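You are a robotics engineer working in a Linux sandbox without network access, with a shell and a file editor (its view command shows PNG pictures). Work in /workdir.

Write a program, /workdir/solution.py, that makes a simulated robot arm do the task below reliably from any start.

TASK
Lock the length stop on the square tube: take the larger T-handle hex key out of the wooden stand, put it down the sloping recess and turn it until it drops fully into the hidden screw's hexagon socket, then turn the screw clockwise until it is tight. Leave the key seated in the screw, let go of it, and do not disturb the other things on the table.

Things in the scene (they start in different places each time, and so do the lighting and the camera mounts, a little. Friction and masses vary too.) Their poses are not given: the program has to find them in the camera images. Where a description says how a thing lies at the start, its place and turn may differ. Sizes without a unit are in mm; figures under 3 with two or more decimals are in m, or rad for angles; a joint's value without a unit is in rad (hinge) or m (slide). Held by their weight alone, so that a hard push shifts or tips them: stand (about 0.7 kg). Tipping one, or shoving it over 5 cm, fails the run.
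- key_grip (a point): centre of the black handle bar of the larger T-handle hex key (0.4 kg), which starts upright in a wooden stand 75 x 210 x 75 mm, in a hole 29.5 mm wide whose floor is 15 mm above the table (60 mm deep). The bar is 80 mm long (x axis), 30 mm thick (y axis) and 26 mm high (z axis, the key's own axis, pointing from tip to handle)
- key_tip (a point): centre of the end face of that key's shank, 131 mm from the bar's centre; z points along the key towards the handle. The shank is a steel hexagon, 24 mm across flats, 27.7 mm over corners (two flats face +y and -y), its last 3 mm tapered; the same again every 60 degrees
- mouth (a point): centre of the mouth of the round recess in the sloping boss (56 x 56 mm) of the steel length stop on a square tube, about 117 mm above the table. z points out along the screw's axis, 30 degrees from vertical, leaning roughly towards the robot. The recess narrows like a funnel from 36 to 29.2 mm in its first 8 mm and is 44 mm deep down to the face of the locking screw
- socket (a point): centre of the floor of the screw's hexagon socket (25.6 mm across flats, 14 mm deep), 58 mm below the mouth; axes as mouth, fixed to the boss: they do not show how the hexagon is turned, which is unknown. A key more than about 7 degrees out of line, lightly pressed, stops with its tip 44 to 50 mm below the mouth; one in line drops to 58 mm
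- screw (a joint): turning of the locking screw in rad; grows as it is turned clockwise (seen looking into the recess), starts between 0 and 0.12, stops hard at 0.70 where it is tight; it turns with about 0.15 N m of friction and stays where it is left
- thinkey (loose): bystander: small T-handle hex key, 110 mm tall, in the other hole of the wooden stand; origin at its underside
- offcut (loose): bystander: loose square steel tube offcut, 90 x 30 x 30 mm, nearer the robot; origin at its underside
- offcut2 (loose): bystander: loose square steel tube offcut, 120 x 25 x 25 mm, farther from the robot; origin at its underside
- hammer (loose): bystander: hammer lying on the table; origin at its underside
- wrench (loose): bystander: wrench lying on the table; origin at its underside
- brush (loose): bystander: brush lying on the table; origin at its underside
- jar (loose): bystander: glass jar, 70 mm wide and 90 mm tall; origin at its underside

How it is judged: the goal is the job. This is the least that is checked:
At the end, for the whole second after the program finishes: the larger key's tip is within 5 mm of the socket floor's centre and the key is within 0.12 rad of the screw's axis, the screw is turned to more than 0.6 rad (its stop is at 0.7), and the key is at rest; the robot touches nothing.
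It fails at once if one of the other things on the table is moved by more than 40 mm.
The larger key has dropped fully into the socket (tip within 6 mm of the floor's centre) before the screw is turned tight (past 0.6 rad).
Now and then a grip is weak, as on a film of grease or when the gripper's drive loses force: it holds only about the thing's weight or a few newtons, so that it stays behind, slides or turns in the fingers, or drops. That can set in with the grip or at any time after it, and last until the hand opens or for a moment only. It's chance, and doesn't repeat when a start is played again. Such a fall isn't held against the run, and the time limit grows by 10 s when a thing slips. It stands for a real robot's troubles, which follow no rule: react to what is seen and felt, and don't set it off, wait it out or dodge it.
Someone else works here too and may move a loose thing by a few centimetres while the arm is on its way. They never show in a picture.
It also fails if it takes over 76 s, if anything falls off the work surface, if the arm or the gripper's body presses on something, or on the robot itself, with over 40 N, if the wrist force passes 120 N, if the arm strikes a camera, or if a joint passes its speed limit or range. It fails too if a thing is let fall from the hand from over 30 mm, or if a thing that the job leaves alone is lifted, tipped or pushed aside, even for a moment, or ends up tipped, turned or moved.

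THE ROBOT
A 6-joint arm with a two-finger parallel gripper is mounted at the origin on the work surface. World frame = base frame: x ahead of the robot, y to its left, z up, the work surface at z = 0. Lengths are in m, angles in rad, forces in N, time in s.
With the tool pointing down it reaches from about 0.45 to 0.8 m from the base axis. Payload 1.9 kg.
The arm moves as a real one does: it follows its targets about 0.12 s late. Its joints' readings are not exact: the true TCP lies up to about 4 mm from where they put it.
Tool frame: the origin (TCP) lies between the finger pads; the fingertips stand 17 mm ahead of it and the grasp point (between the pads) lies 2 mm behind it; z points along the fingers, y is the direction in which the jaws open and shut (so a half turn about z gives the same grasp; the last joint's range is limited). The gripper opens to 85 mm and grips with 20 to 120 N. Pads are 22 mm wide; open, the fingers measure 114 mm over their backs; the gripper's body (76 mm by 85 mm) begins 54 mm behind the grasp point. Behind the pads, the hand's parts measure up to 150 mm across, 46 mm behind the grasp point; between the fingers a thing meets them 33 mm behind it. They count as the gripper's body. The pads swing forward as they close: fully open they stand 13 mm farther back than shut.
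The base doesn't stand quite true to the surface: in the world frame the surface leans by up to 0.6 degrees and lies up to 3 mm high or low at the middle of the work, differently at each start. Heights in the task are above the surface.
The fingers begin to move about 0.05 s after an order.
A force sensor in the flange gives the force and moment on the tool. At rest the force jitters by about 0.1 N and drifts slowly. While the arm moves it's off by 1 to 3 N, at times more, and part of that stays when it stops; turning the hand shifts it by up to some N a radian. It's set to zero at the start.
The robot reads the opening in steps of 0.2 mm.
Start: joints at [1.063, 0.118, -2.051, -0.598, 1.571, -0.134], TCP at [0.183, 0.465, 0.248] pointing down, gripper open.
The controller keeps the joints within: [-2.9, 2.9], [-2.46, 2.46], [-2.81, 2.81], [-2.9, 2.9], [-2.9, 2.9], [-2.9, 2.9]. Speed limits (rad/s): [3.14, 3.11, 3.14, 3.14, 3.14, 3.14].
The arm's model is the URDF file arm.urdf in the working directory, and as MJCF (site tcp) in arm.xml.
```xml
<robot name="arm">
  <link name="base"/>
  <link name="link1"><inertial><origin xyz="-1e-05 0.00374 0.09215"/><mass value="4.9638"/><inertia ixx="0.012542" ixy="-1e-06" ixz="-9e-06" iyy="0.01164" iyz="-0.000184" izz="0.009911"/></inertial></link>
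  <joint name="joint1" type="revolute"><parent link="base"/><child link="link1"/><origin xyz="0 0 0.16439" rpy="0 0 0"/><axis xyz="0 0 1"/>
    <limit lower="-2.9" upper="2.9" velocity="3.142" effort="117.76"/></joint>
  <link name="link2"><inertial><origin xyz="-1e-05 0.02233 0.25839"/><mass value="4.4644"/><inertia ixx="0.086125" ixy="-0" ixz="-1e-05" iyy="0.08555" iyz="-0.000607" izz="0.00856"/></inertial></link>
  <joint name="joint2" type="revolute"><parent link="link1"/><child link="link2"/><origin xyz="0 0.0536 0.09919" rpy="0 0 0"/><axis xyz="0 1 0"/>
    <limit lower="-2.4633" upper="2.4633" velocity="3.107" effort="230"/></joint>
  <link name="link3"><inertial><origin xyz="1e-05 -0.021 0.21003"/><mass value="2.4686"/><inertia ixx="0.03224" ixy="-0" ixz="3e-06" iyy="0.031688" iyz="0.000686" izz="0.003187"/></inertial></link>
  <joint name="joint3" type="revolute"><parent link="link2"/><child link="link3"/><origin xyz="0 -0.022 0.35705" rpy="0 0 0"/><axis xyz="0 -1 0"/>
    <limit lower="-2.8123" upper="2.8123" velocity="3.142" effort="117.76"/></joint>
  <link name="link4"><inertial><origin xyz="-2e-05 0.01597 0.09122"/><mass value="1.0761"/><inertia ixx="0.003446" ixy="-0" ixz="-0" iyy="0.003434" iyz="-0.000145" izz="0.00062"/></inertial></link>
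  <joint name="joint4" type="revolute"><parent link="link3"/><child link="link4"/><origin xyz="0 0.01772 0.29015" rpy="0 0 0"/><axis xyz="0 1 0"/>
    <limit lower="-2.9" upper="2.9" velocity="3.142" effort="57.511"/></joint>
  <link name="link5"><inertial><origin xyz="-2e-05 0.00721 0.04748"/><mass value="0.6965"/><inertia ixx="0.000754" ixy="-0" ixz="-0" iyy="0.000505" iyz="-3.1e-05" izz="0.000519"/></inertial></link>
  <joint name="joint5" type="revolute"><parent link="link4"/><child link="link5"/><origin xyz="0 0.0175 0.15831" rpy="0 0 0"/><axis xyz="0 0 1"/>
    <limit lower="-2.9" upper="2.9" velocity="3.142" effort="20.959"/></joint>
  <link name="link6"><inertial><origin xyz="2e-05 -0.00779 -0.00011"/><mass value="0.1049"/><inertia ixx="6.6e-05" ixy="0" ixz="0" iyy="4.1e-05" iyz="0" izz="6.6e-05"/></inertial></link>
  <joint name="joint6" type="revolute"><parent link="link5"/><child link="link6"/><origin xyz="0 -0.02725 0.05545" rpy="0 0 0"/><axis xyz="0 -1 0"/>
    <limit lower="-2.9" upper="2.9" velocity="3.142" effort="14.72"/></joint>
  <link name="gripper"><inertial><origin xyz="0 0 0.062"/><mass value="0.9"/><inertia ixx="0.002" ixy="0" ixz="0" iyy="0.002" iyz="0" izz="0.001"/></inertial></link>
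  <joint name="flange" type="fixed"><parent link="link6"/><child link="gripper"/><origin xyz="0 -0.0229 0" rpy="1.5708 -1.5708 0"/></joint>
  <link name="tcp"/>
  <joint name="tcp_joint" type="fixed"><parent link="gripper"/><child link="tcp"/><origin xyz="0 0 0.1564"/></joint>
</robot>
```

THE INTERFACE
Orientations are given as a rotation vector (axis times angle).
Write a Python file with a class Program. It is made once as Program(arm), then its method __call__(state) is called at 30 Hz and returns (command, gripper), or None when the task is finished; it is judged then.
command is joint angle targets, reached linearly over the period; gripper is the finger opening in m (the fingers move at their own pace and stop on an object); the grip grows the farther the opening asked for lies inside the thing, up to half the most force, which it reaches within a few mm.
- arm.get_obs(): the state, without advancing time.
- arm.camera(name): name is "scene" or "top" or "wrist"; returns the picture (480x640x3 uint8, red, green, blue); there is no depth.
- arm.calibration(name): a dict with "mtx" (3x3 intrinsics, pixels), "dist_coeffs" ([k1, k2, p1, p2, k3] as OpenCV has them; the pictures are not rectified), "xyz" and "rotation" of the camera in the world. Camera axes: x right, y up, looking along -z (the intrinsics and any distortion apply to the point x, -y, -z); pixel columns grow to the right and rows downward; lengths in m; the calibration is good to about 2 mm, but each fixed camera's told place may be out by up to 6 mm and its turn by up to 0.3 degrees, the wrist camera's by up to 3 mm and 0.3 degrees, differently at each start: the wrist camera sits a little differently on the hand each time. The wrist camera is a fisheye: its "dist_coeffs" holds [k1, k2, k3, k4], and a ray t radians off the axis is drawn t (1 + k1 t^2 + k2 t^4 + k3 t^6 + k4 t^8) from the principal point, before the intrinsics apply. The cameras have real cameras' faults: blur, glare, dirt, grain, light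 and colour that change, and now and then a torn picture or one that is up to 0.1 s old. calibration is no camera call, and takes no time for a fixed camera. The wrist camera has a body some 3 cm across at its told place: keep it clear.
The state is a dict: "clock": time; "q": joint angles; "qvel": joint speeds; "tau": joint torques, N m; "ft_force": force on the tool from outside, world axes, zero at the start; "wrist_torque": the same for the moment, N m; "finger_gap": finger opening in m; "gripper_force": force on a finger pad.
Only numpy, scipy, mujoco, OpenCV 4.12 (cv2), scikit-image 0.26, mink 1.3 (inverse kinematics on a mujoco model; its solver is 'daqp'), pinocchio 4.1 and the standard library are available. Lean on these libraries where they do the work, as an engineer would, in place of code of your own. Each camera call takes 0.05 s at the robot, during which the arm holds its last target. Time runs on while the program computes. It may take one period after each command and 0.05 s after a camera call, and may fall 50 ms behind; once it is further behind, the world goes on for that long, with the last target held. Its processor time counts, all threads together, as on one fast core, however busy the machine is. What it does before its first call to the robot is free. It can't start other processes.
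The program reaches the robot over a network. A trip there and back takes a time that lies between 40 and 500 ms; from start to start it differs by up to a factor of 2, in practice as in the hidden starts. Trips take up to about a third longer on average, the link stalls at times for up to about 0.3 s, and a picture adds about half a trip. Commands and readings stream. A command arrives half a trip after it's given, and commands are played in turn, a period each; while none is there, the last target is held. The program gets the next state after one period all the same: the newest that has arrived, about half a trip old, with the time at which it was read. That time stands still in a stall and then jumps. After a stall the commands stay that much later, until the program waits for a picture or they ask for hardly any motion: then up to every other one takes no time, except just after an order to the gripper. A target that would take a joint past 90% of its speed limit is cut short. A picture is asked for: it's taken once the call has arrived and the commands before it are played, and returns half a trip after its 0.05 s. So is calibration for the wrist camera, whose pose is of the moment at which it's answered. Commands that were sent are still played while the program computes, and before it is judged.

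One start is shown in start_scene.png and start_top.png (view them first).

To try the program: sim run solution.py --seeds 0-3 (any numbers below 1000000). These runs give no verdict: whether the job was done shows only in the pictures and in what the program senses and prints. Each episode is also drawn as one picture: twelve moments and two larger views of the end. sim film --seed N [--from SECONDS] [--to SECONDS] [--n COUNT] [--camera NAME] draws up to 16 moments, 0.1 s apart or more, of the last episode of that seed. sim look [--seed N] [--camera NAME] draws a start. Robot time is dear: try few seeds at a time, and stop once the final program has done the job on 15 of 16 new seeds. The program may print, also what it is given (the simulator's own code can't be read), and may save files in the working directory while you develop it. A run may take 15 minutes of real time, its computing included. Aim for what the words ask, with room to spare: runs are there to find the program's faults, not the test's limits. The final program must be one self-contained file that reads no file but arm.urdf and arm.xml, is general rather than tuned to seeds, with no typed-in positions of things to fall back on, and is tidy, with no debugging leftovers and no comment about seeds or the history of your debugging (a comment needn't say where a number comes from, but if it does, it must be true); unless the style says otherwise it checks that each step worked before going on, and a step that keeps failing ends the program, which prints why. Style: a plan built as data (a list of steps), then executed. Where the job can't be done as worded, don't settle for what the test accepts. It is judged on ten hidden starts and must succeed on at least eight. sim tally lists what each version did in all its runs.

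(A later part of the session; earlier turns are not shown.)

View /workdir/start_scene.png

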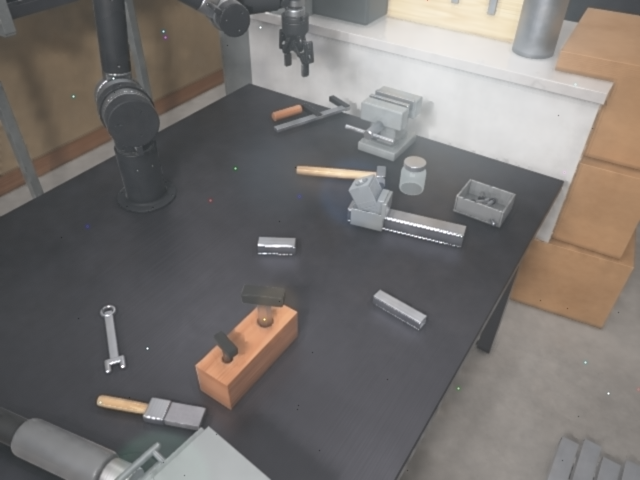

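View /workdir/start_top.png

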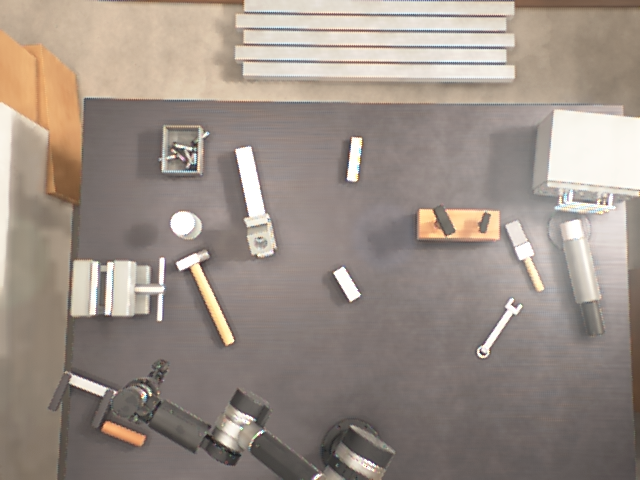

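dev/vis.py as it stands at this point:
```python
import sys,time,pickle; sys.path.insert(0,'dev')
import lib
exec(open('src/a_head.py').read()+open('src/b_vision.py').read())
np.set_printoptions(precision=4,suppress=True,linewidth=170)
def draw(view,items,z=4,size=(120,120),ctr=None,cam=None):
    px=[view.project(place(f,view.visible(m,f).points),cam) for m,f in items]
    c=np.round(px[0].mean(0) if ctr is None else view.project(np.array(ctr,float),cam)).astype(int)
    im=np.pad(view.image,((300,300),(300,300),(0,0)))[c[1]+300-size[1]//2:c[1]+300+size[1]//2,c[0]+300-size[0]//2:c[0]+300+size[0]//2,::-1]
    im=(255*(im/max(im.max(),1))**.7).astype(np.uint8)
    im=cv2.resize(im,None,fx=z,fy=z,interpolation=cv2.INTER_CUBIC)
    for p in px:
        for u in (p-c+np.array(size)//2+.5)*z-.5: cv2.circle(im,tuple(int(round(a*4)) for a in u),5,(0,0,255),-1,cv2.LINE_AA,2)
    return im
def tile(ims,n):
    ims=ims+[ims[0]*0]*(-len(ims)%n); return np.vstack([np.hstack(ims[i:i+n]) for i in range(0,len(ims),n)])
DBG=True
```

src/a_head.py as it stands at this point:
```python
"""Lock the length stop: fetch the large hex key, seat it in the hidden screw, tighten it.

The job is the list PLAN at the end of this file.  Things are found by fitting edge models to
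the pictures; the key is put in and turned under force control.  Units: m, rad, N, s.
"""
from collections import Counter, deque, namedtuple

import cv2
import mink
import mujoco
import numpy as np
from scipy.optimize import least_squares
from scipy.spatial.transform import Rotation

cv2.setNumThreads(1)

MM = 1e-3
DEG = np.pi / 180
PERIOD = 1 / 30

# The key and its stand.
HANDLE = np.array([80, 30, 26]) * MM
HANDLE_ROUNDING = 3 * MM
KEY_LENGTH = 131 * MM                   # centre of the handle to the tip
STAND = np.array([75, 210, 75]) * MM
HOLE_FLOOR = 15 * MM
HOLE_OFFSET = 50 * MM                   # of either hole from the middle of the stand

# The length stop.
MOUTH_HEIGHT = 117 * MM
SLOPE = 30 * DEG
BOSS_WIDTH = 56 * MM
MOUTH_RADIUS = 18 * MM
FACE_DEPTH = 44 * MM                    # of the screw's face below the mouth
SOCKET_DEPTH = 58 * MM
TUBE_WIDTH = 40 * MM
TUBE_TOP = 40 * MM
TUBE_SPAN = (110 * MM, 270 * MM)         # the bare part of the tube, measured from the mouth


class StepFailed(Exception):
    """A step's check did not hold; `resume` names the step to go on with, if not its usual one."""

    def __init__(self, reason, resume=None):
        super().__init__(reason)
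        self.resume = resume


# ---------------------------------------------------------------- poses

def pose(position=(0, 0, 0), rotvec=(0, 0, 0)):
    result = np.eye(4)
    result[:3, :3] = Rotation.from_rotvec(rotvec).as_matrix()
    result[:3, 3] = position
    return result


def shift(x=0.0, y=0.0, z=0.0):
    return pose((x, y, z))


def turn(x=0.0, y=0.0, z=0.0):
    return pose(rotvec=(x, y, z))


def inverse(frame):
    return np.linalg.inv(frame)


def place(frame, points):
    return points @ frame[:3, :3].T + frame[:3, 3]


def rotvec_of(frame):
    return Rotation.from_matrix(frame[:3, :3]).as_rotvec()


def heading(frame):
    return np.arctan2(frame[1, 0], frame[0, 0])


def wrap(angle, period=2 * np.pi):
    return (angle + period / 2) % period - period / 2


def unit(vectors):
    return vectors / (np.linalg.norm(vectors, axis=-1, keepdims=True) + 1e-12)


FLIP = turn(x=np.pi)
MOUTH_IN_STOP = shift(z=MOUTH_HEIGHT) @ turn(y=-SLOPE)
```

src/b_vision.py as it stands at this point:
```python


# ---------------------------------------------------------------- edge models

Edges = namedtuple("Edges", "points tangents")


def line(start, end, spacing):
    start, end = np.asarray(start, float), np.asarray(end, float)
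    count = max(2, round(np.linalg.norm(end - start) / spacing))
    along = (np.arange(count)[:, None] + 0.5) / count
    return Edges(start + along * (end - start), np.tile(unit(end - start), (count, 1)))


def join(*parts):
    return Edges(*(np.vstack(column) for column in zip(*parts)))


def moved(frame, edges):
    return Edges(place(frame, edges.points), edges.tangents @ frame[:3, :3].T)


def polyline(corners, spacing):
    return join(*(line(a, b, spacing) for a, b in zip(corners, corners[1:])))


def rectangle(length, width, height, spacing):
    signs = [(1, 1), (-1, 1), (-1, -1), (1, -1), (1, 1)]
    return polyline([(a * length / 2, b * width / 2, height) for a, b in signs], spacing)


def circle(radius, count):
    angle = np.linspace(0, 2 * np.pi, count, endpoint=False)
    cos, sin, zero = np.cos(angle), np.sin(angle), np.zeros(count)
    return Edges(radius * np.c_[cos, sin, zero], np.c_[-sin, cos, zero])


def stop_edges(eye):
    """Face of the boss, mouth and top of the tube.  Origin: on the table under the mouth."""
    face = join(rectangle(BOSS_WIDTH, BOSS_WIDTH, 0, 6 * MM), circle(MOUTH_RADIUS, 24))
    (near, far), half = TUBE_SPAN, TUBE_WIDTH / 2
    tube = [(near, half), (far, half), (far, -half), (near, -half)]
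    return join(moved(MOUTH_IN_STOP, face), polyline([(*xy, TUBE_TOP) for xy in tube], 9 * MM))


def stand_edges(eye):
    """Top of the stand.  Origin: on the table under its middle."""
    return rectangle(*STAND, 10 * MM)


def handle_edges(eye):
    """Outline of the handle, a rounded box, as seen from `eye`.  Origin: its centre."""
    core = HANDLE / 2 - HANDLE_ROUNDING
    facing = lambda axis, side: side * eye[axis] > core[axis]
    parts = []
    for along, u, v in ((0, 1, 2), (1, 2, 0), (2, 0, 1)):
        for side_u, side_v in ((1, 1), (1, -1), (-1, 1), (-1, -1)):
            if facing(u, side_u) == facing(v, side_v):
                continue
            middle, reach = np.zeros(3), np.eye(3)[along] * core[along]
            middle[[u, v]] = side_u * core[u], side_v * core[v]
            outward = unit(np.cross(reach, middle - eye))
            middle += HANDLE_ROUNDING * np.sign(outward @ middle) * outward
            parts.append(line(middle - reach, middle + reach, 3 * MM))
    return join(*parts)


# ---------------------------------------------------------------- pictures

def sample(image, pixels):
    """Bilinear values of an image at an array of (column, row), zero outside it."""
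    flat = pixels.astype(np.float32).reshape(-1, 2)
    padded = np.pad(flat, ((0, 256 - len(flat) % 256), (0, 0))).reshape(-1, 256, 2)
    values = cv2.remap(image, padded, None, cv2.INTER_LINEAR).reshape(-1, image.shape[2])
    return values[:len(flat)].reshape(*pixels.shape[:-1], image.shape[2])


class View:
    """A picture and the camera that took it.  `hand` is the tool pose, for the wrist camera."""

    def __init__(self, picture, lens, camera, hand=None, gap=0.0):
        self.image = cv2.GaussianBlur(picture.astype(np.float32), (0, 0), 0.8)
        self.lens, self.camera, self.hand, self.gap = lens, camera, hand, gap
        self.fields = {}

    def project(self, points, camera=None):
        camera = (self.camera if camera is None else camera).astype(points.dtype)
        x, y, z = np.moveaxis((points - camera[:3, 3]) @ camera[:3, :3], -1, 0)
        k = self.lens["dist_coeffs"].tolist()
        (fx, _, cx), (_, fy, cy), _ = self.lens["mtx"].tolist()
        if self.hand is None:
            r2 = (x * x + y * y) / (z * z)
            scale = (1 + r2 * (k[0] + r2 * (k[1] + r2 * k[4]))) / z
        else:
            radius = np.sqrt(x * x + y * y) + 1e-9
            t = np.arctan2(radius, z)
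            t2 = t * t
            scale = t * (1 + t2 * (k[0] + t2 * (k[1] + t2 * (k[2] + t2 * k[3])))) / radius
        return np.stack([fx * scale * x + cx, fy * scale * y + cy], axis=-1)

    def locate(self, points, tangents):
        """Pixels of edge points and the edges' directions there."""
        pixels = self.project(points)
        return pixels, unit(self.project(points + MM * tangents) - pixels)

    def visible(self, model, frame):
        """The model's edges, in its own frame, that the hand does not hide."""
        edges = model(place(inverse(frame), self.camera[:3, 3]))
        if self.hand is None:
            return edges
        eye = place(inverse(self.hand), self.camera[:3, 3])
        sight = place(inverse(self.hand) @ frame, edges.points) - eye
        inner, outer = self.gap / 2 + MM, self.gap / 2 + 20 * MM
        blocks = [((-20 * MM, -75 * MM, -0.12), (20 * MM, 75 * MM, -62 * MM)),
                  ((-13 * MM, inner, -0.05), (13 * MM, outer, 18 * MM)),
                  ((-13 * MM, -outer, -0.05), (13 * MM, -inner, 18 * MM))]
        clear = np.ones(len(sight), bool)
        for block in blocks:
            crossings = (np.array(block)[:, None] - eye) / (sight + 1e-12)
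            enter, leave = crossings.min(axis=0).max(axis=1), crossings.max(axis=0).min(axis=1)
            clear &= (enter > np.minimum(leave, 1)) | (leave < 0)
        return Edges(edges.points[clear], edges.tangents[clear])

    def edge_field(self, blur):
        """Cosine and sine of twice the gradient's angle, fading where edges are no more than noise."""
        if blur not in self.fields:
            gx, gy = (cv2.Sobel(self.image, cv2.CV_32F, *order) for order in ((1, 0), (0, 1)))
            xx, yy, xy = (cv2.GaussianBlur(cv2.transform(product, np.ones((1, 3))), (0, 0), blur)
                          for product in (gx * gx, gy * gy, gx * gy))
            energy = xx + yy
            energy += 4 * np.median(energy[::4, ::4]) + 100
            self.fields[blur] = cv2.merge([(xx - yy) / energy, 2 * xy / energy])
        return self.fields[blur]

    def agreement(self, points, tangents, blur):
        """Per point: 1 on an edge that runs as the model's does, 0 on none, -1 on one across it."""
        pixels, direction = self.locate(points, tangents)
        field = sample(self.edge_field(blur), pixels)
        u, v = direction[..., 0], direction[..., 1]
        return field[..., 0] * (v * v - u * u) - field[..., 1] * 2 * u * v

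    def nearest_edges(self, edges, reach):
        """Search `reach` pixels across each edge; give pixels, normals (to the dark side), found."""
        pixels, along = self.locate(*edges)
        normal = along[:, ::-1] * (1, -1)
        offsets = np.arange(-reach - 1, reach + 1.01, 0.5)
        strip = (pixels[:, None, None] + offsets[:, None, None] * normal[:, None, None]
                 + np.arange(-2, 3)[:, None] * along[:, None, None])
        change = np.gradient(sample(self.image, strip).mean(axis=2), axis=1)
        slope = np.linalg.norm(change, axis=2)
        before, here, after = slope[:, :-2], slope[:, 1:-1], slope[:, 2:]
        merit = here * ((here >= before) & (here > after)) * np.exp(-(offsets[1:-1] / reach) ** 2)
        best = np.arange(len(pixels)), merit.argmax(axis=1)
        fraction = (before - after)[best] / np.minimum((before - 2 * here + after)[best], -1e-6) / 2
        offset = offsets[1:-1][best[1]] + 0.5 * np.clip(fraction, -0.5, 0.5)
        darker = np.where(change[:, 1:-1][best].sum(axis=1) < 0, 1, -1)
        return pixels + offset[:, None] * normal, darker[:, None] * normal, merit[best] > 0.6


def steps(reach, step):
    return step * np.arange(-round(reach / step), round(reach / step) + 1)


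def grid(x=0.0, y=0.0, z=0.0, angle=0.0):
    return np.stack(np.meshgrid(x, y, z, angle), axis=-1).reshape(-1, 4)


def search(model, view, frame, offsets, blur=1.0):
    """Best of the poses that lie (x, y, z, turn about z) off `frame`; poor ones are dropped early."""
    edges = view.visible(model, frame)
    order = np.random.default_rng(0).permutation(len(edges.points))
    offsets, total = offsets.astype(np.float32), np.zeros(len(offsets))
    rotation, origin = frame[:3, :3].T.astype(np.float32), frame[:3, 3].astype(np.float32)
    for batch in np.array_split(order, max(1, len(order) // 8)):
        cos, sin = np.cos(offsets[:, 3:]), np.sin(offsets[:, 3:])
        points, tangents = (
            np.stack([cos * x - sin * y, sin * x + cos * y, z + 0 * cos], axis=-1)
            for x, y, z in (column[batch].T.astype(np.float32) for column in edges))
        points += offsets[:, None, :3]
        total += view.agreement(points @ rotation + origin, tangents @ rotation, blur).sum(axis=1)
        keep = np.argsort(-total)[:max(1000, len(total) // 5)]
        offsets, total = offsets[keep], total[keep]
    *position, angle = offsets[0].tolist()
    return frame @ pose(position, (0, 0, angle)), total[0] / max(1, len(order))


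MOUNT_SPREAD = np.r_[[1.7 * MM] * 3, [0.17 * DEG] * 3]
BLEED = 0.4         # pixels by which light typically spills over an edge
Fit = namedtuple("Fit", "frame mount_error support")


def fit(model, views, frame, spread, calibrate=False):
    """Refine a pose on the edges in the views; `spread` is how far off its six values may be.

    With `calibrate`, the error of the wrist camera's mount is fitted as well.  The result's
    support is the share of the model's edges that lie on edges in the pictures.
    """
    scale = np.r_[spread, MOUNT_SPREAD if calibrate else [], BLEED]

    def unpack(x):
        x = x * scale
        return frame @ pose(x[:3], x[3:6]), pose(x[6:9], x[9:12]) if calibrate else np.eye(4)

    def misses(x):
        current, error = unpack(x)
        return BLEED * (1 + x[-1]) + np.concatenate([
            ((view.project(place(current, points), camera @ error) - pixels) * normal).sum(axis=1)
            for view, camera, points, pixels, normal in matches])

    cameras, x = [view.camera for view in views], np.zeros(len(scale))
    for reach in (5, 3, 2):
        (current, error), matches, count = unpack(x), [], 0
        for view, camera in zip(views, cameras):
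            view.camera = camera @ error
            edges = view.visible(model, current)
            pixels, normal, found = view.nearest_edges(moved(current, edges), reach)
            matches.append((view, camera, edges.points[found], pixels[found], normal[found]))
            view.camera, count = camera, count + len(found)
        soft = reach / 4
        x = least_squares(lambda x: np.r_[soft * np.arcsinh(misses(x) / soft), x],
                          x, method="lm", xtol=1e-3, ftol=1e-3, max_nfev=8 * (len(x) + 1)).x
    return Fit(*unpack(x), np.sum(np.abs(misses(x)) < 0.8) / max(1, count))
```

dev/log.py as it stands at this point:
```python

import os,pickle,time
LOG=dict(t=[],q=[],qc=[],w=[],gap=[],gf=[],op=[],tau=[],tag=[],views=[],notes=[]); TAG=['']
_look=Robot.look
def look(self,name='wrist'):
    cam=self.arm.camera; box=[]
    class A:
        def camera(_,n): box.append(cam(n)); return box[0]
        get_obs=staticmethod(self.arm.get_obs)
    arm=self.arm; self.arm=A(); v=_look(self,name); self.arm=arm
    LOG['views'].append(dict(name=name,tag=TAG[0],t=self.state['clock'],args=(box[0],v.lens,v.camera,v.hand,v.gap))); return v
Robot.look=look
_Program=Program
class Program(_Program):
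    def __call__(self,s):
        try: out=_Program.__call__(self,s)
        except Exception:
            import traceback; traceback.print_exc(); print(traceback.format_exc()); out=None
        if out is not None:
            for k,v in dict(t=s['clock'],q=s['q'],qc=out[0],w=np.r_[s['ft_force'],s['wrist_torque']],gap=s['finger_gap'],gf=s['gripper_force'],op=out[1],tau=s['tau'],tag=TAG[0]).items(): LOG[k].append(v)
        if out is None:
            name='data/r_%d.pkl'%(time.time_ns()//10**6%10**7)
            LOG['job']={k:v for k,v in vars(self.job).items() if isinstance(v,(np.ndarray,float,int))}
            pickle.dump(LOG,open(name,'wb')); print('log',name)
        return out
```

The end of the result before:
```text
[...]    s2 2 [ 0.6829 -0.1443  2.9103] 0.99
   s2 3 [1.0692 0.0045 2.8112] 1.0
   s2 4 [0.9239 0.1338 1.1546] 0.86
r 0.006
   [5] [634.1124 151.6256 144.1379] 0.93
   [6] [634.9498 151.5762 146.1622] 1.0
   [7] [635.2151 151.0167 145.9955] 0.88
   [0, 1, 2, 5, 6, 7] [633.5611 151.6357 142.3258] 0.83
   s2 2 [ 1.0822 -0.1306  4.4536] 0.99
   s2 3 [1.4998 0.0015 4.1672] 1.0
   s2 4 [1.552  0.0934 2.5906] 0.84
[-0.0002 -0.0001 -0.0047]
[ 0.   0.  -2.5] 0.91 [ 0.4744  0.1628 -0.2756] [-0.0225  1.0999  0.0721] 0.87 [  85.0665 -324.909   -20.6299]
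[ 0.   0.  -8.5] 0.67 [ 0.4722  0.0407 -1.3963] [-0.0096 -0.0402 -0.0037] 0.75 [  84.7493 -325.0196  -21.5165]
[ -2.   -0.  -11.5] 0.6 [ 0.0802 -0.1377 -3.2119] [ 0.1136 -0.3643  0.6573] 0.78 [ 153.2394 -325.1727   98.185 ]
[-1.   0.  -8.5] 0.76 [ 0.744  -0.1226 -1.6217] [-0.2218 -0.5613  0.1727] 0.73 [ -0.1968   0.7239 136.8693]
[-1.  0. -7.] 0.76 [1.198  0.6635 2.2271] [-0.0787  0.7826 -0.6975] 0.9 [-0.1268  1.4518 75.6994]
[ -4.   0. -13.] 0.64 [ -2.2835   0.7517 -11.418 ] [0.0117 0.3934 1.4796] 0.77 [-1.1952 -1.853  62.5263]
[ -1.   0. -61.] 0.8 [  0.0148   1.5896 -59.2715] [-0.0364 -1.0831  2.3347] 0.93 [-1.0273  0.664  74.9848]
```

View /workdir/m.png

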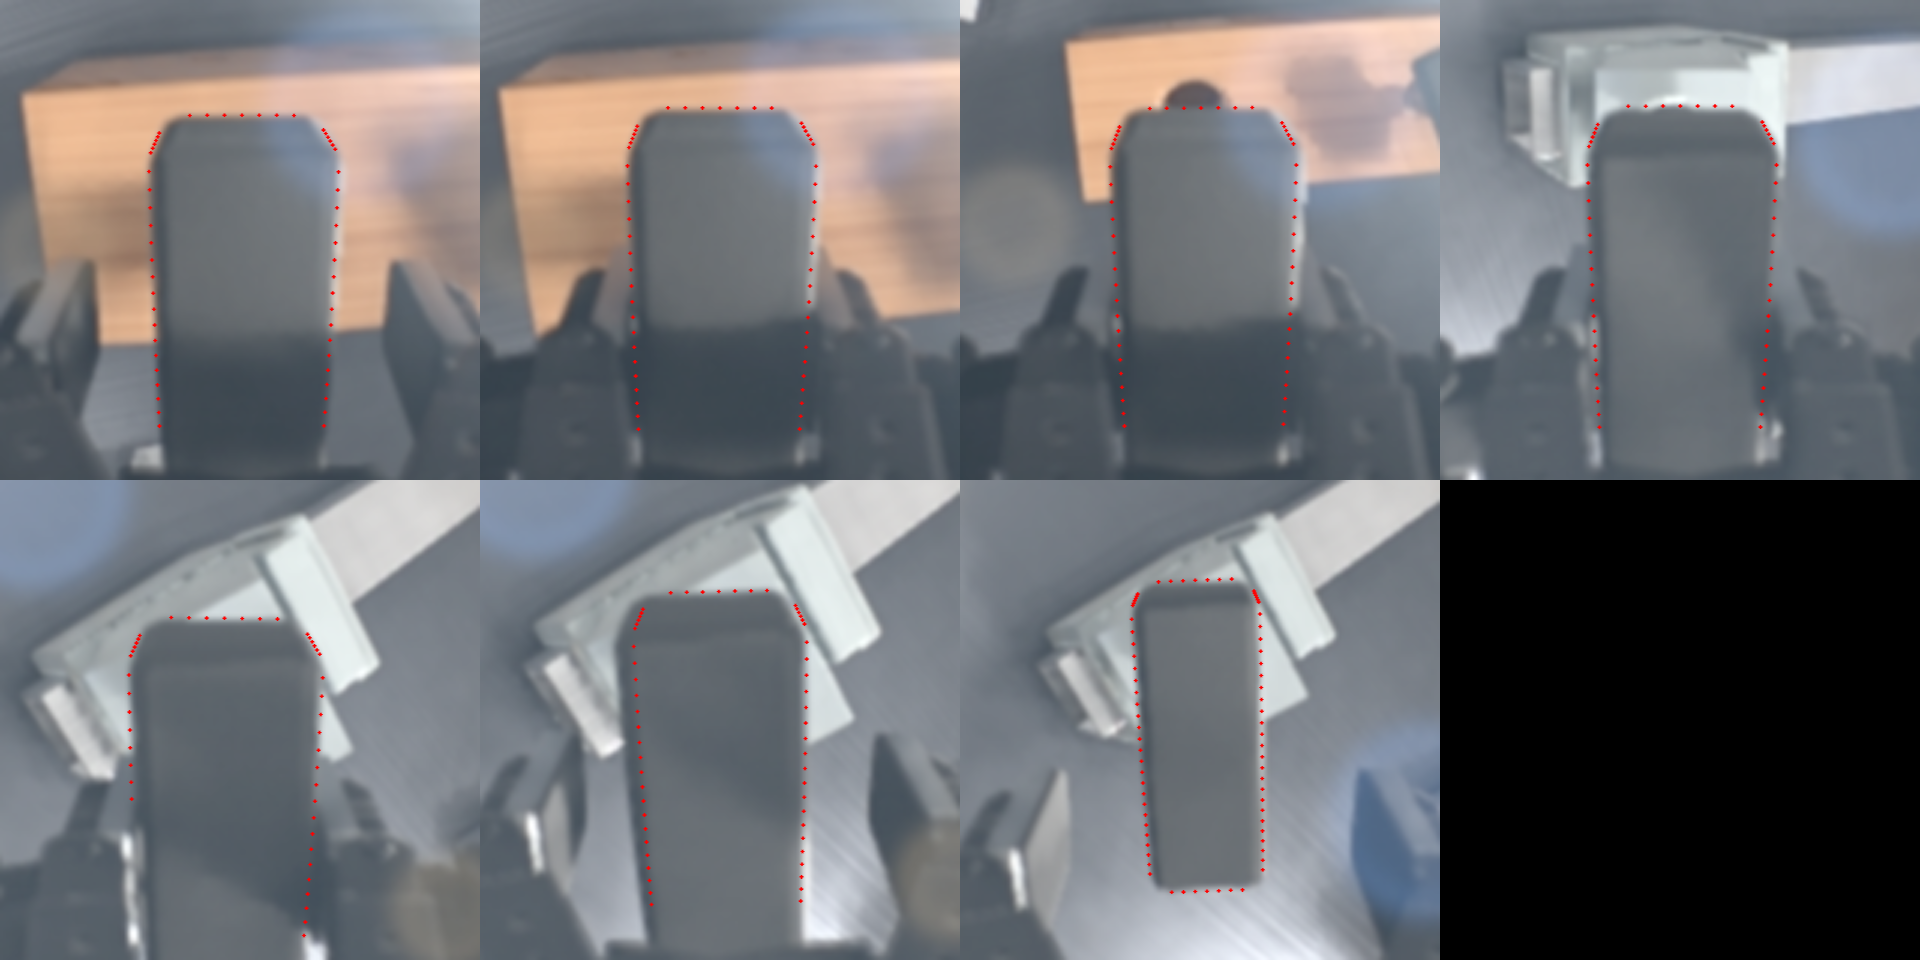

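```bash
cd /workdir; python - <<'E'
s=open('src/a_head.py').read()
s=s.replace("HANDLE_ROUNDING = 3","HANDLE_ROUNDING = 4")
s=s.replace('''    """A step's check did not hold; `resume` names the step to go on with, if not its usual one."""

    def __init__(self, reason, resume=None):
        super().__init__(reason)
        self.resume = resume
''','''    """A step's check did not hold.  `remedy` names an entry of REMEDIES, if not the step's own."""

    def __init__(self, reason, remedy=None):
        super().__init__(reason)
        self.remedy = remedy


def require(condition, reason, remedy=None):
    if not condition:
        raise StepFailed(reason, remedy)
''')
s=s.replace("HOLE_FLOOR = 15 * MM\n","HOLE_FLOOR = 15 * MM\nKEY_WEIGHT = 3.9\n")
s=s.replace("PERIOD = 1 / 30\n","PERIOD = 1 / 30\nTIME_LIMIT = 76\nSLIP_ALLOWANCE = 10\n")
s+='''HALF_TURN = turn(z=np.pi)
TIP_IN_KEY = shift(z=-KEY_LENGTH)
'''
open('src/a_head.py','w').write(s)
s=open('src/b_vision.py').read()
s=s.replace('''

# ---------------------------------------------------------------- pictures''','''

def handle_end_edges(eye):
    """The part of the handle's outline that stands well out of the fingers, towards `eye`."""
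    edges = handle_edges(eye)
    outer = edges.points[:, 0] * np.sign(eye[0]) > 28 * MM
    return Edges(edges.points[outer], edges.tangents[outer])


# ---------------------------------------------------------------- pictures''')
open('src/b_vision.py','w').write(s)
E
cat > src/c_robot.py <<'E'


# ---------------------------------------------------------------- the robot

def smooth(share):
    share = np.clip(share, 0, 1)
    return share ** 3 * (10 - 15 * share + 6 * share ** 2)


def to_polar(tool):
    """Radius, bearing, height, yaw from the bearing, pitch, roll.

    Paths that are straight in these go round the base, keep the last joint within its range
    and keep a level handle bar level.
    """
    x, y, z = tool[:3, 3]
    yaw, pitch, roll = Rotation.from_matrix((tool @ FLIP)[:3, :3]).as_euler("ZYX")
    bearing = np.arctan2(y, x)
    return np.array([np.hypot(x, y), bearing, z, wrap(yaw - bearing), pitch, roll])


def from_polar(polar):
    radius, bearing, z, yaw, pitch, roll = polar
    return pose((radius * np.cos(bearing), radius * np.sin(bearing), z),
                Rotation.from_euler("ZYX", (yaw + bearing, pitch, roll)).as_rotvec()) @ FLIP


def least_twisted(*tools):
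    """Of equivalent tool poses, the one that has the last joint nearest to its middle."""
    return min(tools, key=lambda tool: abs(to_polar(tool)[3] - 15 * DEG * 0 + 13 * DEG))


class Robot:
    """The arm, hand and cameras.  Motions are generators that yield one command a period."""

    JOINT_LIMITS = np.array([2.88, 2.44, 2.80, 2.88, 2.88, 2.88])

    def __init__(self, arm):
        self.arm = arm
        self.kinematics = mink.Configuration(mujoco.MjModel.from_xml_path("arm.xml"))
        self.task = mink.FrameTask("tcp", "site", position_cost=1.0, orientation_cost=0.3)
        self.state = arm.get_obs()
        self.joints = np.array(self.state["q"])
        self.target = self.forward(self.joints)
        self.opening = self.gap
        self.wrenches = deque(maxlen=8)
        self.stale = 0                  # periods for which no new reading has arrived
        self.lenses = {name: arm.calibration(name) for name in ("top", "scene", "wrist")}
        self.mount = inverse(self.target) @ self.told_pose("wrist")

    def told_pose(self, name):
        return pose(self.lenses[name]["xyz"], self.lenses[name]["rotation"]) @ FLIP

    def forward(self, joints):
        self.kinematics.update(np.array(joints))
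        return self.kinematics.get_transform_frame_to_world("tcp", "site").as_matrix()

    def solve(self, tool, joints):
        """The joint angles next to `joints` that give this tool pose."""
        self.kinematics.update(np.array(joints))
        self.task.set_target(mink.SE3.from_matrix(tool))
        for _ in range(20):
            change = mink.solve_ik(self.kinematics, [self.task], 1.0, "daqp", damping=1e-6, limits=[])
            size = np.abs(change).max()
            self.kinematics.integrate_inplace(change * min(1, 0.4 / (size + 1e-12)), 1.0)
            if size < 2e-3:
                break
        joints = self.kinematics.q.copy()
        require(size < 2e-3 and np.all(np.abs(joints) < self.JOINT_LIMITS), "a pose is out of reach")
        return joints

    def update(self, state):
        self.stale = self.stale + 1 if state["clock"] == self.state["clock"] else 0
        self.state = state
        self.wrenches.append(np.r_[state["ft_force"], state["wrist_torque"]])

    @property
    def tool(self):
        return self.forward(self.state["q"])

    @property
    def gap(self):
        return self.state["finger_gap"]

    def wrench(self, count=2):
        return np.mean(list(self.wrenches)[-count:], axis=0)

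    def look(self, name="wrist"):
        picture = self.arm.camera(name)
        if name != "wrist":
            return View(picture, self.lenses[name], self.told_pose(name))
        self.state = self.arm.get_obs()
        tool = self.tool
        return View(picture, self.lenses[name], tool @ self.mount, tool, self.gap)

    def rest_and_look(self):
        yield from self.hold(0.35)
        return self.look()

    def command(self, tool):
        self.joints, self.target = self.solve(tool, self.joints), tool
        yield self.joints, self.opening

    def hold(self, seconds):
        for _ in range(round(seconds / PERIOD)):
            yield self.joints, self.opening

    def schedule(self, goals, speed, start=None):
        """Corners of the path through `goals` and the time for each leg; fails if out of reach."""
        tool, joints = start or (self.target, self.joints)
        corners, times = np.array([to_polar(each) for each in (tool, *goals)]), []
        for a, b in zip(corners, corners[1:]):
            pieces, slowest = 1 + int(5 * np.abs(b - a).max()), 0.0
            for polar in np.linspace(a, b, pieces + 1)[1:]:
                following = from_polar(polar)
                angles = self.solve(following, joints)
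                slowest = max(slowest, np.abs(angles - joints).max() / 1.15,
                              np.linalg.norm(following[:3, 3] - tool[:3, 3]) / speed)
                tool, joints = following, angles
            times.append(np.hypot(slowest * pieces, 0.5))
        return corners, np.array(times), (tool, joints)

    def move(self, *goals, speed=0.4, watch=None):
        """Move through `goals`, rounding the corners a little and calling `watch` all the way."""
        corners, times, _ = self.schedule(goals, speed)
        overlaps = 0.35 * np.minimum(times[:-1], times[1:])
        starts = np.r_[0, np.cumsum(times[:-1] - overlaps)]
        for now in np.arange(0, starts[-1] + times[-1], PERIOD) + PERIOD:
            if watch:
                watch()
            shares = smooth((now - starts) / times)
            yield from self.command(from_polar(corners[0] + shares @ np.diff(corners, axis=0)))

    def guard(self, limit):
        """A `watch` for `move` that fails the step if the force changes by more than `limit`."""
        before = self.wrench(6)[:3]
        return lambda: require(np.linalg.norm(self.wrench()[:3] - before) < limit, "the hand met something")

    def grip(self, opening):
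        """Order an opening and wait until the fingers are there, or have moved and stopped."""
        self.opening, before, gaps = opening, self.gap, deque(maxlen=4)
        for _ in range(round(1.5 / PERIOD)):
            yield self.joints, self.opening
            if not self.stale and abs(self.gap - before) > 2 * MM:
                gaps.append(self.gap)
            if abs(self.gap - opening) < 2 * MM or (len(gaps) == 4 and np.ptp(gaps) < 0.3 * MM):
                return


class Feed:
    """Force control of the key's tip along the screw's axis; sideways it gives way.

    Readings come about half a second after the commands that cause them, so the force is kept
    in bounds by limiting how far the commanded depth may lead the measured one.
    """

    PRESS = 9.0
    TOUCH = 4.0

    def __init__(self, robot, mouth, tip_in_hand, tare):
        self.robot, self.mouth, self.tip_in_hand, self.tare = robot, mouth, tip_in_hand, tare
        tip = inverse(mouth) @ robot.target @ tip_in_hand
        self.offset, self.goal_depth, self.goal_angle = tip[:2, 3].copy(), -tip[2, 3], heading(tip)
        self.sense()

    def sense(self):
        tip = inverse(self.mouth) @ self.robot.tool @ self.tip_in_hand
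        self.depth = -tip[2, 3]
        self.angle = self.goal_angle + wrap(heading(tip) - self.goal_angle)
        force, moment = (self.robot.wrench() - self.tare).reshape(2, 3) @ self.mouth[:3, :3]
        self.side, self.push, self.torque = force[:2], force[2], moment[2]

    @property
    def touching(self):
        return self.push > self.TOUCH

    def step(self, speed=4 * MM, turning=0.0):
        """One period: go in at `speed` while free, else press; turn anticlockwise at `turning`."""
        if self.robot.stale < 3:
            lead = (self.PRESS - self.push) * 0.07 * MM + (0 if self.touching else 0.4 * speed)
            self.goal_depth += np.clip(self.depth + lead - self.goal_depth, -20 * MM * PERIOD, speed * PERIOD)
            excess = max(0.0, np.linalg.norm(self.side) - 2.0)
            self.offset += unit(self.side) * min(excess * 0.2 * MM, 3 * MM) * PERIOD
            self.goal_angle += turning * PERIOD
        tip = self.mouth @ pose((*self.offset, -self.goal_depth), (0, 0, self.goal_angle))
        yield from self.robot.command(tip @ inverse(self.tip_in_hand))
        self.sense()
        require(np.linalg.norm([*self.side, self.push]) < 60, "the force on the key is too high")
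E
sed -i 's/ - 15 \* DEG \* 0 + 13 \* DEG/ + 13 * DEG/' src/c_robot.py
cat > src/d_job.py <<'E'


# ---------------------------------------------------------------- the steps

def within_reach(angles):
    """Poses on the table in front of the robot that it can reach with the tool pointing down."""
    poses = grid(x=np.arange(0.3, 0.8, 7 * MM), y=steps(0.56, 7 * MM), angle=angles)
    radius = np.hypot(poses[:, 0], poses[:, 1])
    return poses[(radius > 0.45) & (radius < 0.8) & (poses[:, 0] > np.abs(poses[:, 1]))]


def nearby(reach, step, angle_reach, angle_step):
    return grid(x=steps(reach, step), y=steps(reach, step), angle=steps(angle_reach, angle_step))


def ticks(seconds):
    return range(round(seconds / PERIOD))


STOP_POSES = within_reach(steps(45 * DEG, 3 * DEG))
STAND_POSES = within_reach(steps(90 * DEG, 5 * DEG))
ON_TABLE = (10 * MM, 10 * MM, 4 * MM, 0.3 * DEG, 0.3 * DEG, 3 * DEG)
OPEN = 70 * MM
SHUT = 12 * MM
GRASP_IN_KEY = shift(z=-5 * MM) @ FLIP
CLEAR_HEIGHT = 165 * MM                 # of the key's tip, above everything on the table
STANDOFF = 55 * MM                      # of the key's tip from the mouth, after carrying
SEATED_DEPTH = 54.5 * MM


class Job:
    """What is known of the scene, and the steps, each a generator of commands."""

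    def __init__(self, robot):
        self.robot, self.home = robot, robot.target
        self.overviews = cycle(["top", "top", "scene"])
        self.lean_guesses = cycle(np.array([3.5, -7, 10.5, -14]) * DEG)
        self.stop = self.mouth = self.stand = self.key = None
        self.key_in_hand = self.seen_in_hand = self.tare = self.feed = None
        self.entry_angle = 0.0
        self.tightened = 0.0            # how far the screw has been felt to turn clockwise
        self.slipped = False

    # Finding things.

    def survey(self):
        if not np.allclose(self.robot.target, self.home):
            yield from self.robot.move(self.home)
        view = self.robot.look(next(self.overviews))
        self.stop, stop_score = search(stop_edges, view, np.eye(4), STOP_POSES, blur=1.3)
        self.stand, stand_score = search(stand_edges, view, np.eye(4), STAND_POSES, blur=1.3)
        require(stop_score > 0.2, "the length stop is not to be seen")
        require(stand_score > 0.2, "the stand is not to be seen")
        self.key, _ = self.search_holes(view, 8 * MM)
        note('survey',stop_score,stand_score,_)

    def search_holes(self, view, reach):
        offsets = nearby(reach, 2 * MM, 90 * DEG, 3 * DEG)
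        places = (self.stand @ shift(0, end * HOLE_OFFSET, HOLE_FLOOR + KEY_LENGTH) for end in (1, -1))
        return max((search(handle_edges, view, each, offsets) for each in places), key=lambda hit: hit[1])

    def measure_recess(self):
        """Two views a quarter turn apart give the mouth and the wrist camera's true mount."""
        robot, back = self.robot, shift(-20 * MM, 0, -110 * MM)
        mouth = self.stop @ MOUTH_IN_STOP
        yield from robot.move(mouth @ turn(y=SLOPE / 2) @ FLIP @ back)
        views = [(yield from robot.rest_and_look())]
        stop, score = search(stop_edges, views[0], self.stop, nearby(36 * MM, 2 * MM, 6 * DEG, 1.2 * DEG))
        require(score > 0.35, "the length stop is not where it seemed to be")
        mouth = stop @ MOUTH_IN_STOP
        facing = least_twisted(*(mouth @ turn(z=side * 90 * DEG) @ FLIP for side in (1, -1)))
        yield from robot.move(facing @ back)
        views.append((yield from robot.rest_and_look()))
        found = fit(stop_edges, views, stop, ON_TABLE, calibrate=True)
        note('recess',score,found.support,found.mount_error[:3,3]*1e3,found.frame[:3,3]*1e3)
        require(found.support > 0.55, "the two views of the length stop do not agree")
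        robot.mount = robot.mount @ found.mount_error
        self.stop, self.mouth = found.frame, found.frame @ MOUTH_IN_STOP
        self.entry_angle = heading(inverse(self.mouth) @ facing)

    def grasp_pose(self):
        return least_twisted(self.key @ GRASP_IN_KEY, self.key @ HALF_TURN @ GRASP_IN_KEY)

    def sight_key(self):
        """Close in on the key in the stand until a near view finds it where it was expected."""
        robot, height = self.robot, 95 * MM
        robot.opening = OPEN
        for _ in range(5):
            yield from robot.move(self.grasp_pose() @ shift(z=-height))
            view = yield from robot.rest_and_look()
            stand, score = search(stand_edges, view, self.stand, nearby(66 * MM, 3 * MM, 24 * DEG, 2 * DEG), 1.5)
            require(score > 0.3, "the stand is not where it seemed to be", "start again")
            self.stand = fit(stand_edges, [view], stand, ON_TABLE).frame
            key, _ = self.search_holes(view, 4 * MM)
            found = fit(handle_edges, [view], key, (4 * MM, 4 * MM, MM, 0.3 * DEG, 0.3 * DEG, 3 * DEG))
            note('key',score,_,found.support,(inverse(self.stand)@found.frame)[:3,3]*1e3,found.frame[:3,3]*1e3)
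            require(found.support > 0.5, "the key is not to be seen in the stand")
            change, self.key = np.linalg.norm(found.frame[:3, 3] - self.key[:3, 3]), found.frame
            if height < 50 * MM and change < 5 * MM:
                return
            height = 42 * MM if change < 25 * MM else 95 * MM
        raise StepFailed("the stand does not stay put")

    def sight_key_in_recess(self):
        """Measure the key that stands in the recess, from two sides; gives its tip's depth."""
        robot = self.robot
        facing = least_twisted(*(self.mouth @ turn(z=heading(inverse(self.mouth) @ self.key)) @ each @ FLIP
                                 for each in (np.eye(4), HALF_TURN)))
        height = place(inverse(self.mouth), self.key[:3, 3])[2]
        straight = facing @ shift(z=-height - 60 * MM)
        aside = self.mouth @ shift(z=height) @ turn(y=25 * DEG) @ shift(z=-height) @ inverse(self.mouth) @ straight
        views = []
        for tool in (straight, aside):
            yield from robot.move(tool)
            views.append((yield from robot.rest_and_look()))
        offsets = grid(steps(3 * MM, 1.5 * MM), steps(3 * MM, 1.5 * MM),
                       KEY_LENGTH - np.arange(10, 62, 2) * MM, steps(90 * DEG, 3 * DEG))
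        spread = (2 * MM, 2 * MM, 6 * MM, DEG, DEG, 3 * DEG)
        guesses = (search(handle_edges, view, facing @ FLIP, offsets)[0] for view in views)
        found = max((fit(handle_edges, views, guess, spread) for guess in guesses), key=lambda f: f.support)
        seen = inverse(self.mouth) @ found.frame
        note('in recess',found.support,seen[:3,3]*1e3,heading(seen)/DEG)
        require(found.support > 0.45, "the key is not to be seen in the recess")
        self.key = self.mouth @ shift(z=seen[2, 3]) @ turn(z=heading(seen))
        return KEY_LENGTH - seen[2, 3]

    # Holding the key.

    def grasp(self):
        robot, tool = self.robot, self.grasp_pose()
        robot.opening = OPEN
        if np.linalg.norm(robot.target[:3, 3] - tool[:3, 3]) > 50 * MM:
            yield from robot.move(tool @ shift(z=-42 * MM))
        yield from robot.move(tool, speed=0.06, watch=robot.guard(15))
        view = yield from robot.rest_and_look()
        key = tool @ inverse(GRASP_IN_KEY)
        seen = fit(handle_edges, [view], key, (3 * MM, 3 * MM, MM, 0.5 * DEG, 0.5 * DEG, 2 * DEG))
        note('between',seen.support,(inverse(key)@seen.frame)[:3,3]*1e3)
        require(seen.support > 0.4, "the handle is not between the fingers")
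        yield from robot.hold(0.15)
        self.tare = robot.wrench(4) - (0, 0, KEY_WEIGHT, 0, 0, 0)
        yield from robot.grip(SHUT)
        require(abs(robot.gap - HANDLE[1]) < 3 * MM, "the fingers did not close on the handle")
        self.require_firm_grip()
        view = robot.look()
        x, _, z = place(inverse(view.hand), key[:3, 3])
        self.key_in_hand = shift(x, 0, z) @ FLIP
        spread = (2 * MM, MM, 0.05 * MM, 0.1 * DEG, 0.1 * DEG, DEG)
        self.seen_in_hand = inverse(view.hand) @ fit(
            handle_end_edges, [view], view.hand @ self.key_in_hand, spread).frame
        note('held',x*1e3,z*1e3,self.seen_in_hand[:3,3]*1e3,robot.gap,robot.state['gripper_force'])

    def require_firm_grip(self):
        self.require_key_held()
        if self.robot.state["gripper_force"] < 20 or self.robot.gap > HANDLE[1] + 3 * MM:
            self.slipped = True
            raise StepFailed("the grip is weak")

    def require_key_held(self, remedy=None):
        if self.robot.gap < 20 * MM:
            self.slipped = True
            raise StepFailed("the key has slipped out of the fingers", remedy)

    def measure_slide(self):
        """How far the key has slid out of the fingers since the last picture; books the change."""
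        view = yield from self.robot.rest_and_look()
        self.require_key_held()
        spread = (0.05 * MM, 0.3 * MM, 10 * MM, 0.1 * DEG, 0.1 * DEG, 0.3 * DEG)
        fits = [fit(handle_end_edges, [view], view.hand @ self.seen_in_hand @ shift(z=-guess), spread)
                for guess in (0, 12 * MM, 24 * MM)]
        found = max(fits, key=lambda each: each.support + 0.1 * (each is fits[0]))
        slide = -(inverse(view.hand @ self.seen_in_hand) @ found.frame)[2, 3]
        note('slide',slide*1e3,[round(f.support,2) for f in fits])
        if found.support < 0.5 or slide < 4 * MM:
            return 0.0
        self.slipped = True
        self.key_in_hand = self.key_in_hand @ shift(z=-slide)
        self.seen_in_hand = self.seen_in_hand @ shift(z=-slide)
        return slide

    def draw_key(self):
        """Raise the key while its tip is still in the hole, and see that it came along."""
        robot = self.robot
        yield from robot.move(shift(z=45 * MM) @ robot.target, speed=0.06, watch=self.require_firm_grip)
        slide = yield from self.measure_slide()
        require(slide == 0, "the key slides in the fingers")

    def put_back(self):
        """Lower the key to the floor of its hole, if it is still held, let go and rise."""
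        robot = self.robot
        if self.key_in_hand is not None and 20 * MM < robot.gap and robot.opening == SHUT:
            drop = (robot.target @ self.key_in_hand)[2, 3] - self.key[2, 3] - 3 * MM
            if drop > 0:
                yield from robot.move(shift(z=-drop) @ robot.target, speed=0.06)
        yield from robot.grip(OPEN)
        self.key_in_hand = None
        yield from robot.move(shift(z=max(0, self.key[2, 3] + 0.09 - robot.target[2, 3])) @ robot.target)

    def tool_for_tip(self, depth):
        tip = self.mouth @ shift(z=-depth) @ turn(z=self.entry_angle)
        return tip @ inverse(self.key_in_hand @ TIP_IN_KEY)

    def carry(self):
        robot = self.robot
        rise = CLEAR_HEIGHT - (robot.target @ self.key_in_hand @ TIP_IN_KEY)[2, 3]
        yield from robot.move(shift(z=rise) @ robot.target, self.tool_for_tip(-STANDOFF),
                              speed=0.2, watch=self.require_key_held)
        yield from self.measure_slide()

    def try_another_lean(self):
        """The tip missed the funnel, so the key may have turned between the pads: guess how."""
        robot = self.robot
        yield from robot.move(self.mouth @ shift(z=20 * MM) @ inverse(self.mouth) @ robot.target, speed=0.06)
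        yield from self.measure_slide()
        self.key_in_hand = self.key_in_hand @ turn(y=next(self.lean_guesses))

    # Working the screw.

    def enter_recess(self):
        robot = self.robot
        yield from robot.move(self.tool_for_tip(-5 * MM), speed=0.08, watch=self.require_key_held)
        yield from robot.hold(0.2)
        self.tare = robot.wrench(4)
        feed = Feed(robot, self.mouth, self.key_in_hand @ TIP_IN_KEY, self.tare)
        for _ in ticks(7):
            yield from feed.step(8 * MM)
            self.require_key_held("key lost")
            if feed.depth > 10 * MM:
                return
        raise StepFailed("the key does not go into the funnel")

    def lower_to_screw(self):
        feed = self.feed = Feed(self.robot, self.mouth, self.key_in_hand @ TIP_IN_KEY, self.tare)
        for _ in ticks(10):
            easy = feed.goal_depth < FACE_DEPTH - 2 * MM and np.linalg.norm(feed.side) < 5
            yield from feed.step(16 * MM if easy else 5 * MM)
            self.require_key_held()
            if feed.depth > (FACE_DEPTH - 4 * MM if feed.touching else SEATED_DEPTH):
                note('contact',feed.depth*1e3,feed.offset*1e3)
                return
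        raise StepFailed("the key sticks in the recess")

    def work(self, **motion):
        yield from self.feed.step(**motion)
        self.require_firm_grip()
        if self.feed.depth > SOCKET_DEPTH + 5 * MM:
            self.slipped = True
            raise StepFailed("the key has slid back in the fingers")

    def seat(self):
        """Turn anticlockwise, so as not to tighten the screw, whenever the key stands on it."""
        feed = self.feed
        start, first_depth, back_to, firm = feed.angle, feed.depth, None, deque(maxlen=12)
        for _ in ticks(14):
            if feed.torque < -0.12 and back_to is None:
                back_to = feed.angle - 6 * DEG
            if back_to is not None:
                turning = -0.4 if feed.goal_angle > back_to else 0.0
            else:
                turning = 0.22 if feed.touching and feed.depth < SEATED_DEPTH - 2 * MM else 0.0
            yield from self.work(turning=turning)
            firm.append(feed.depth if feed.touching and turning == 0 else np.nan)
            if len(firm) == firm.maxlen and np.ptp(firm) < 0.4 * MM:
                if feed.depth > SEATED_DEPTH or (back_to is not None and feed.depth > first_depth + 6 * MM):
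                    note('seated',feed.depth*1e3,(feed.angle-start)/DEG,back_to,feed.offset*1e3)
                    return
                firm.clear()
                back_to = None if back_to is not None else feed.angle - 6 * DEG
            require(feed.angle - start < 75 * DEG, "the key does not drop into the socket")
        raise StepFailed("the key does not drop into the socket")

    def tighten(self):
        feed = self.feed
        start, earlier = feed.angle, self.tightened
        for _ in ticks(14):
            before = feed.angle
            yield from self.work(turning=-0.4 if self.tightened < 0.3 else -0.13)
            if feed.torque > 0.07:
                self.tightened += before - feed.angle
            if feed.torque > (0.5 if self.tightened > 0.5 else 0.9):
                feed.goal_angle = feed.angle
                yield from feed.step()
                note('tight',self.tightened,(start-feed.angle),feed.depth*1e3,feed.torque)
                require(self.tightened > 0.5 or earlier > 0, "the screw blocks early")
                return
            require(self.tightened - earlier > 0.05 or start - feed.angle < 30 * DEG,
                    "the key turns without the screw")
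            require(start - feed.angle < 75 * DEG, "the screw does not get tight")
        raise StepFailed("the screw does not get tight")

    def let_go(self):
        robot = self.robot
        if self.key_in_hand is not None:
            self.key, self.key_in_hand = robot.tool @ self.key_in_hand, None
        yield from robot.grip(OPEN)
        require(robot.gap > OPEN - 5 * MM, "the fingers did not open")
        yield from robot.move(robot.target @ shift(z=-65 * MM), speed=0.12)

    def check_seated(self):
        depth = yield from self.sight_key_in_recess()
        require(depth > SOCKET_DEPTH - 5 * MM, f"the key is only {depth / MM:.0f} mm deep")


# ---------------------------------------------------------------- the plan

Step = namedtuple("Step", "name action remedy")

SURVEY = [
    Step("survey the table", Job.survey, "start again"),
    Step("measure the recess", Job.measure_recess, "start again"),
]
FETCH = [
    Step("sight the key in the stand", Job.sight_key, "look at the stand again"),
    Step("grasp the key in the stand", Job.grasp, "grasp again in the stand"),
    Step("draw the key", Job.draw_key, "grasp again in the stand"),
    Step("carry the key to the recess", Job.carry, "key lost"),
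]
ENTER = [Step("enter the recess", Job.enter_recess, "funnel missed")]
LET_GO = [Step("let go of the key", Job.let_go, "grasp again in the recess")]
SIGHT = [Step("sight the key in the recess", Job.sight_key_in_recess, "look at the recess again")]
GRASP = [Step("grasp the key in the recess", Job.grasp, "grasp again in the recess")]
LOCK = [
    Step("lower the key to the screw", Job.lower_to_screw, "grasp again in the recess"),
    Step("seat the key in the socket", Job.seat, "grasp again in the recess"),
    Step("tighten the screw", Job.tighten, "grasp again in the recess"),
    *LET_GO,
    Step("check that the key is seated", Job.check_seated, "look at the recess again"),
]

PLAN = SURVEY + FETCH + ENTER + LOCK

# What replaces the rest of the plan when a step fails.
REMEDIES = {
    "start again": PLAN,
    "look at the stand again": FETCH + ENTER + LOCK,
    "grasp again in the stand":
        [Step("put the key back", Job.put_back, "look at the stand again")] + FETCH + ENTER + LOCK,
    "funnel missed": [Step("try another lean", Job.try_another_lean, "key lost")] + ENTER + LOCK,
    "grasp again in the recess": LET_GO + SIGHT + GRASP + LOCK,
    "look at the recess again": SIGHT + GRASP + LOCK,
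    "key lost": [],
}
MOST_FAILURES = 4


def execute(plan, job):
    remaining, failures = deque(plan), Counter()
    while remaining:
        step = remaining.popleft()
        TAG[0]=step.name
        try:
            yield from step.action(job)
        except StepFailed as failure:
            failures[step.name] += 1
            print(f"{job.robot.state['clock']:.1f} s: could not {step.name}: {failure}")
            if failures[step.name] == MOST_FAILURES:
                print(f"Giving up: that step has failed {MOST_FAILURES} times.")
                return
            remaining = deque(REMEDIES[failure.remedy or step.remedy])
    print("Done: the screw is tight and the key is seated.")


class Program:
    def __init__(self, arm):
        self.job = Job(Robot(arm))
        self.commands = execute(PLAN, self.job)

    def __call__(self, state):
        self.job.robot.update(state)
        return next(self.commands, None)
E
sed -i 's/^from collections import Counter, deque, namedtuple/&\nfrom itertools import cycle/' src/a_head.py
cat >> dev/log.py <<'E'
def note(*a):
    print('  %.1f'%(LOG['t'][-1] if LOG['t'] else 0),*[np.round(x,2) if isinstance(x,(float,np.floating,np.ndarray)) else x for x in a])
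E
sed -i "s/LOG\['job'\]={.*/LOG['job']={k:v for k,v in vars(self.job).items() if isinstance(v,(np.ndarray,float,int))}; LOG['job']['held']=getattr(self.job.feed,'tip_in_hand',FLIP@shift(z=-.126))/; s/import traceback; traceback.print_exc(); /import traceback; /" dev/log.py
cat > build.sh <<'E'
cat src/a_head.py src/b_vision.py src/c_robot.py src/d_job.py > dev/full.py
cat dev/full.py dev/log.py $1 > dev/run.py
grep -v -E '^\s*(note\(|TAG\[0\])' dev/full.py > solution.py
E
sh build.sh; sim run dev/run.py --seeds 3-4
```

```text
seed 3: ran (40.66 s, 1.2 s of it while the program computed)
  peaks (forces smoothed over 0.04 s; joint_speed as a share of its limit): {'wrist_N': 16.13, 'joint_speed': 0.51}
  printed:
      0.0 survey 0.8 0.68 0.73
      6.0 recess 0.91 0.89 [ 0.27 -0.13 -0.7 ] [520.09 -95.92  -3.32]
      8.8 key 0.75 0.9 1.0 [  0.47  50.39 145.76] [557.98 256.71 143.3 ]
      10.1 key 0.69 0.91 0.93 [  0.77  50.36 145.86] [557.94 256.82 142.2 ]
      11.9 between 0.87 [ 0.12  0.1  -0.25]
      12.9 held -0.16 -4.81 [ 0.28 -0.45 -4.81] 0.03 58.93
      14.5 slide 0.84 [np.float64(0.84), np.float64(0.84), np.float64(0.44)]
      17.9 slide 1.32 [np.float64(0.56), np.float64(0.48), np.float64(0.44)]
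      25.4 contact 49.67 [ 0. -0.]
      30.9 seated 60.66 27.33 None [-0.11  0.29]
      34.5 tight 0.68 0.84 60.34 0.56
      38.7 in recess 0.86 [-4.13  2.02 70.18] -105.38
    Done: the screw is tight and the key is seated.
    log data/r_4915380.pkl
seed 4: ran (61.55 s, 1.65 s of it while the program computed)
  peaks (forces smoothed over 0.04 s; joint_speed as a share of its limit): {'wrist_N': 17.84, 'joint_speed': 0.57}
  printed:
      0.0 survey 0.76 0.74 0.78
      5.3 recess 0.84 0.87 [ 0.61  0.16 -0.21] [608.07  98.36  -1.99]
      7.7 key 0.79 0.88 1.0 [  1.2   50.29 145.8 ] [ 646.72 -195.78  144.1 ]
      9.1 key 0.73 0.9 0.92 [  1.6   50.18 145.89] [ 646.93 -194.71  143.11]
      10.8 between 0.79 [ 0.2  -1.2  -0.12]
      11.9 held -0.24 -4.71 [ 0.17 -0.38 -4.71] 0.03 58.86
      13.5 slide 0.78 [np.float64(0.88), np.float64(0.88), np.float64(0.24)]
      16.6 slide 0.62 [np.float64(0.96), np.float64(0.96), np.float64(0.48)]
      24.1 contact 49.03 [0. 0.]
    30.4 s: could not seat the key in the socket: the key does not drop into the socket
      37.3 in recess 0.88 [-7.6  -2.49 83.88] -13.1
      40.2 between 0.17 [ 1.26 -0.31  0.04]
    40.6 s: could not grasp the key in the recess: the handle is not between the fingers
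      43.9 in recess 0.92 [-7.52 -2.34 83.96] -13.07
      46.7 between 0.19 [ 0.25 -0.58 -0.12]
    47.1 s: could not grasp the key in the recess: the handle is not between the fingers
      50.4 in recess 0.87 [-7.25 -2.23 84.63] -12.98
      53.2 between 0.15 [ 0.38 -0.1  -0.05]
    53.7 s: could not grasp the key in the recess: the handle is not between the fingers
      57.0 in recess 0.86 [-7.58 -2.56 83.54] -12.92
      59.7 between 0.21 [-0.04  0.18 -0.33]
    60.2 s: could not grasp the key in the recess: the handle is not between the fingers
    Giving up: that step has failed 4 times.
    log data/r_4973399.pkl
seed 3 drawn, picture: /workdir/pics/film_8_3.png
seed 4 drawn, picture: /workdir/pics/film_8_4.png
2 run
```

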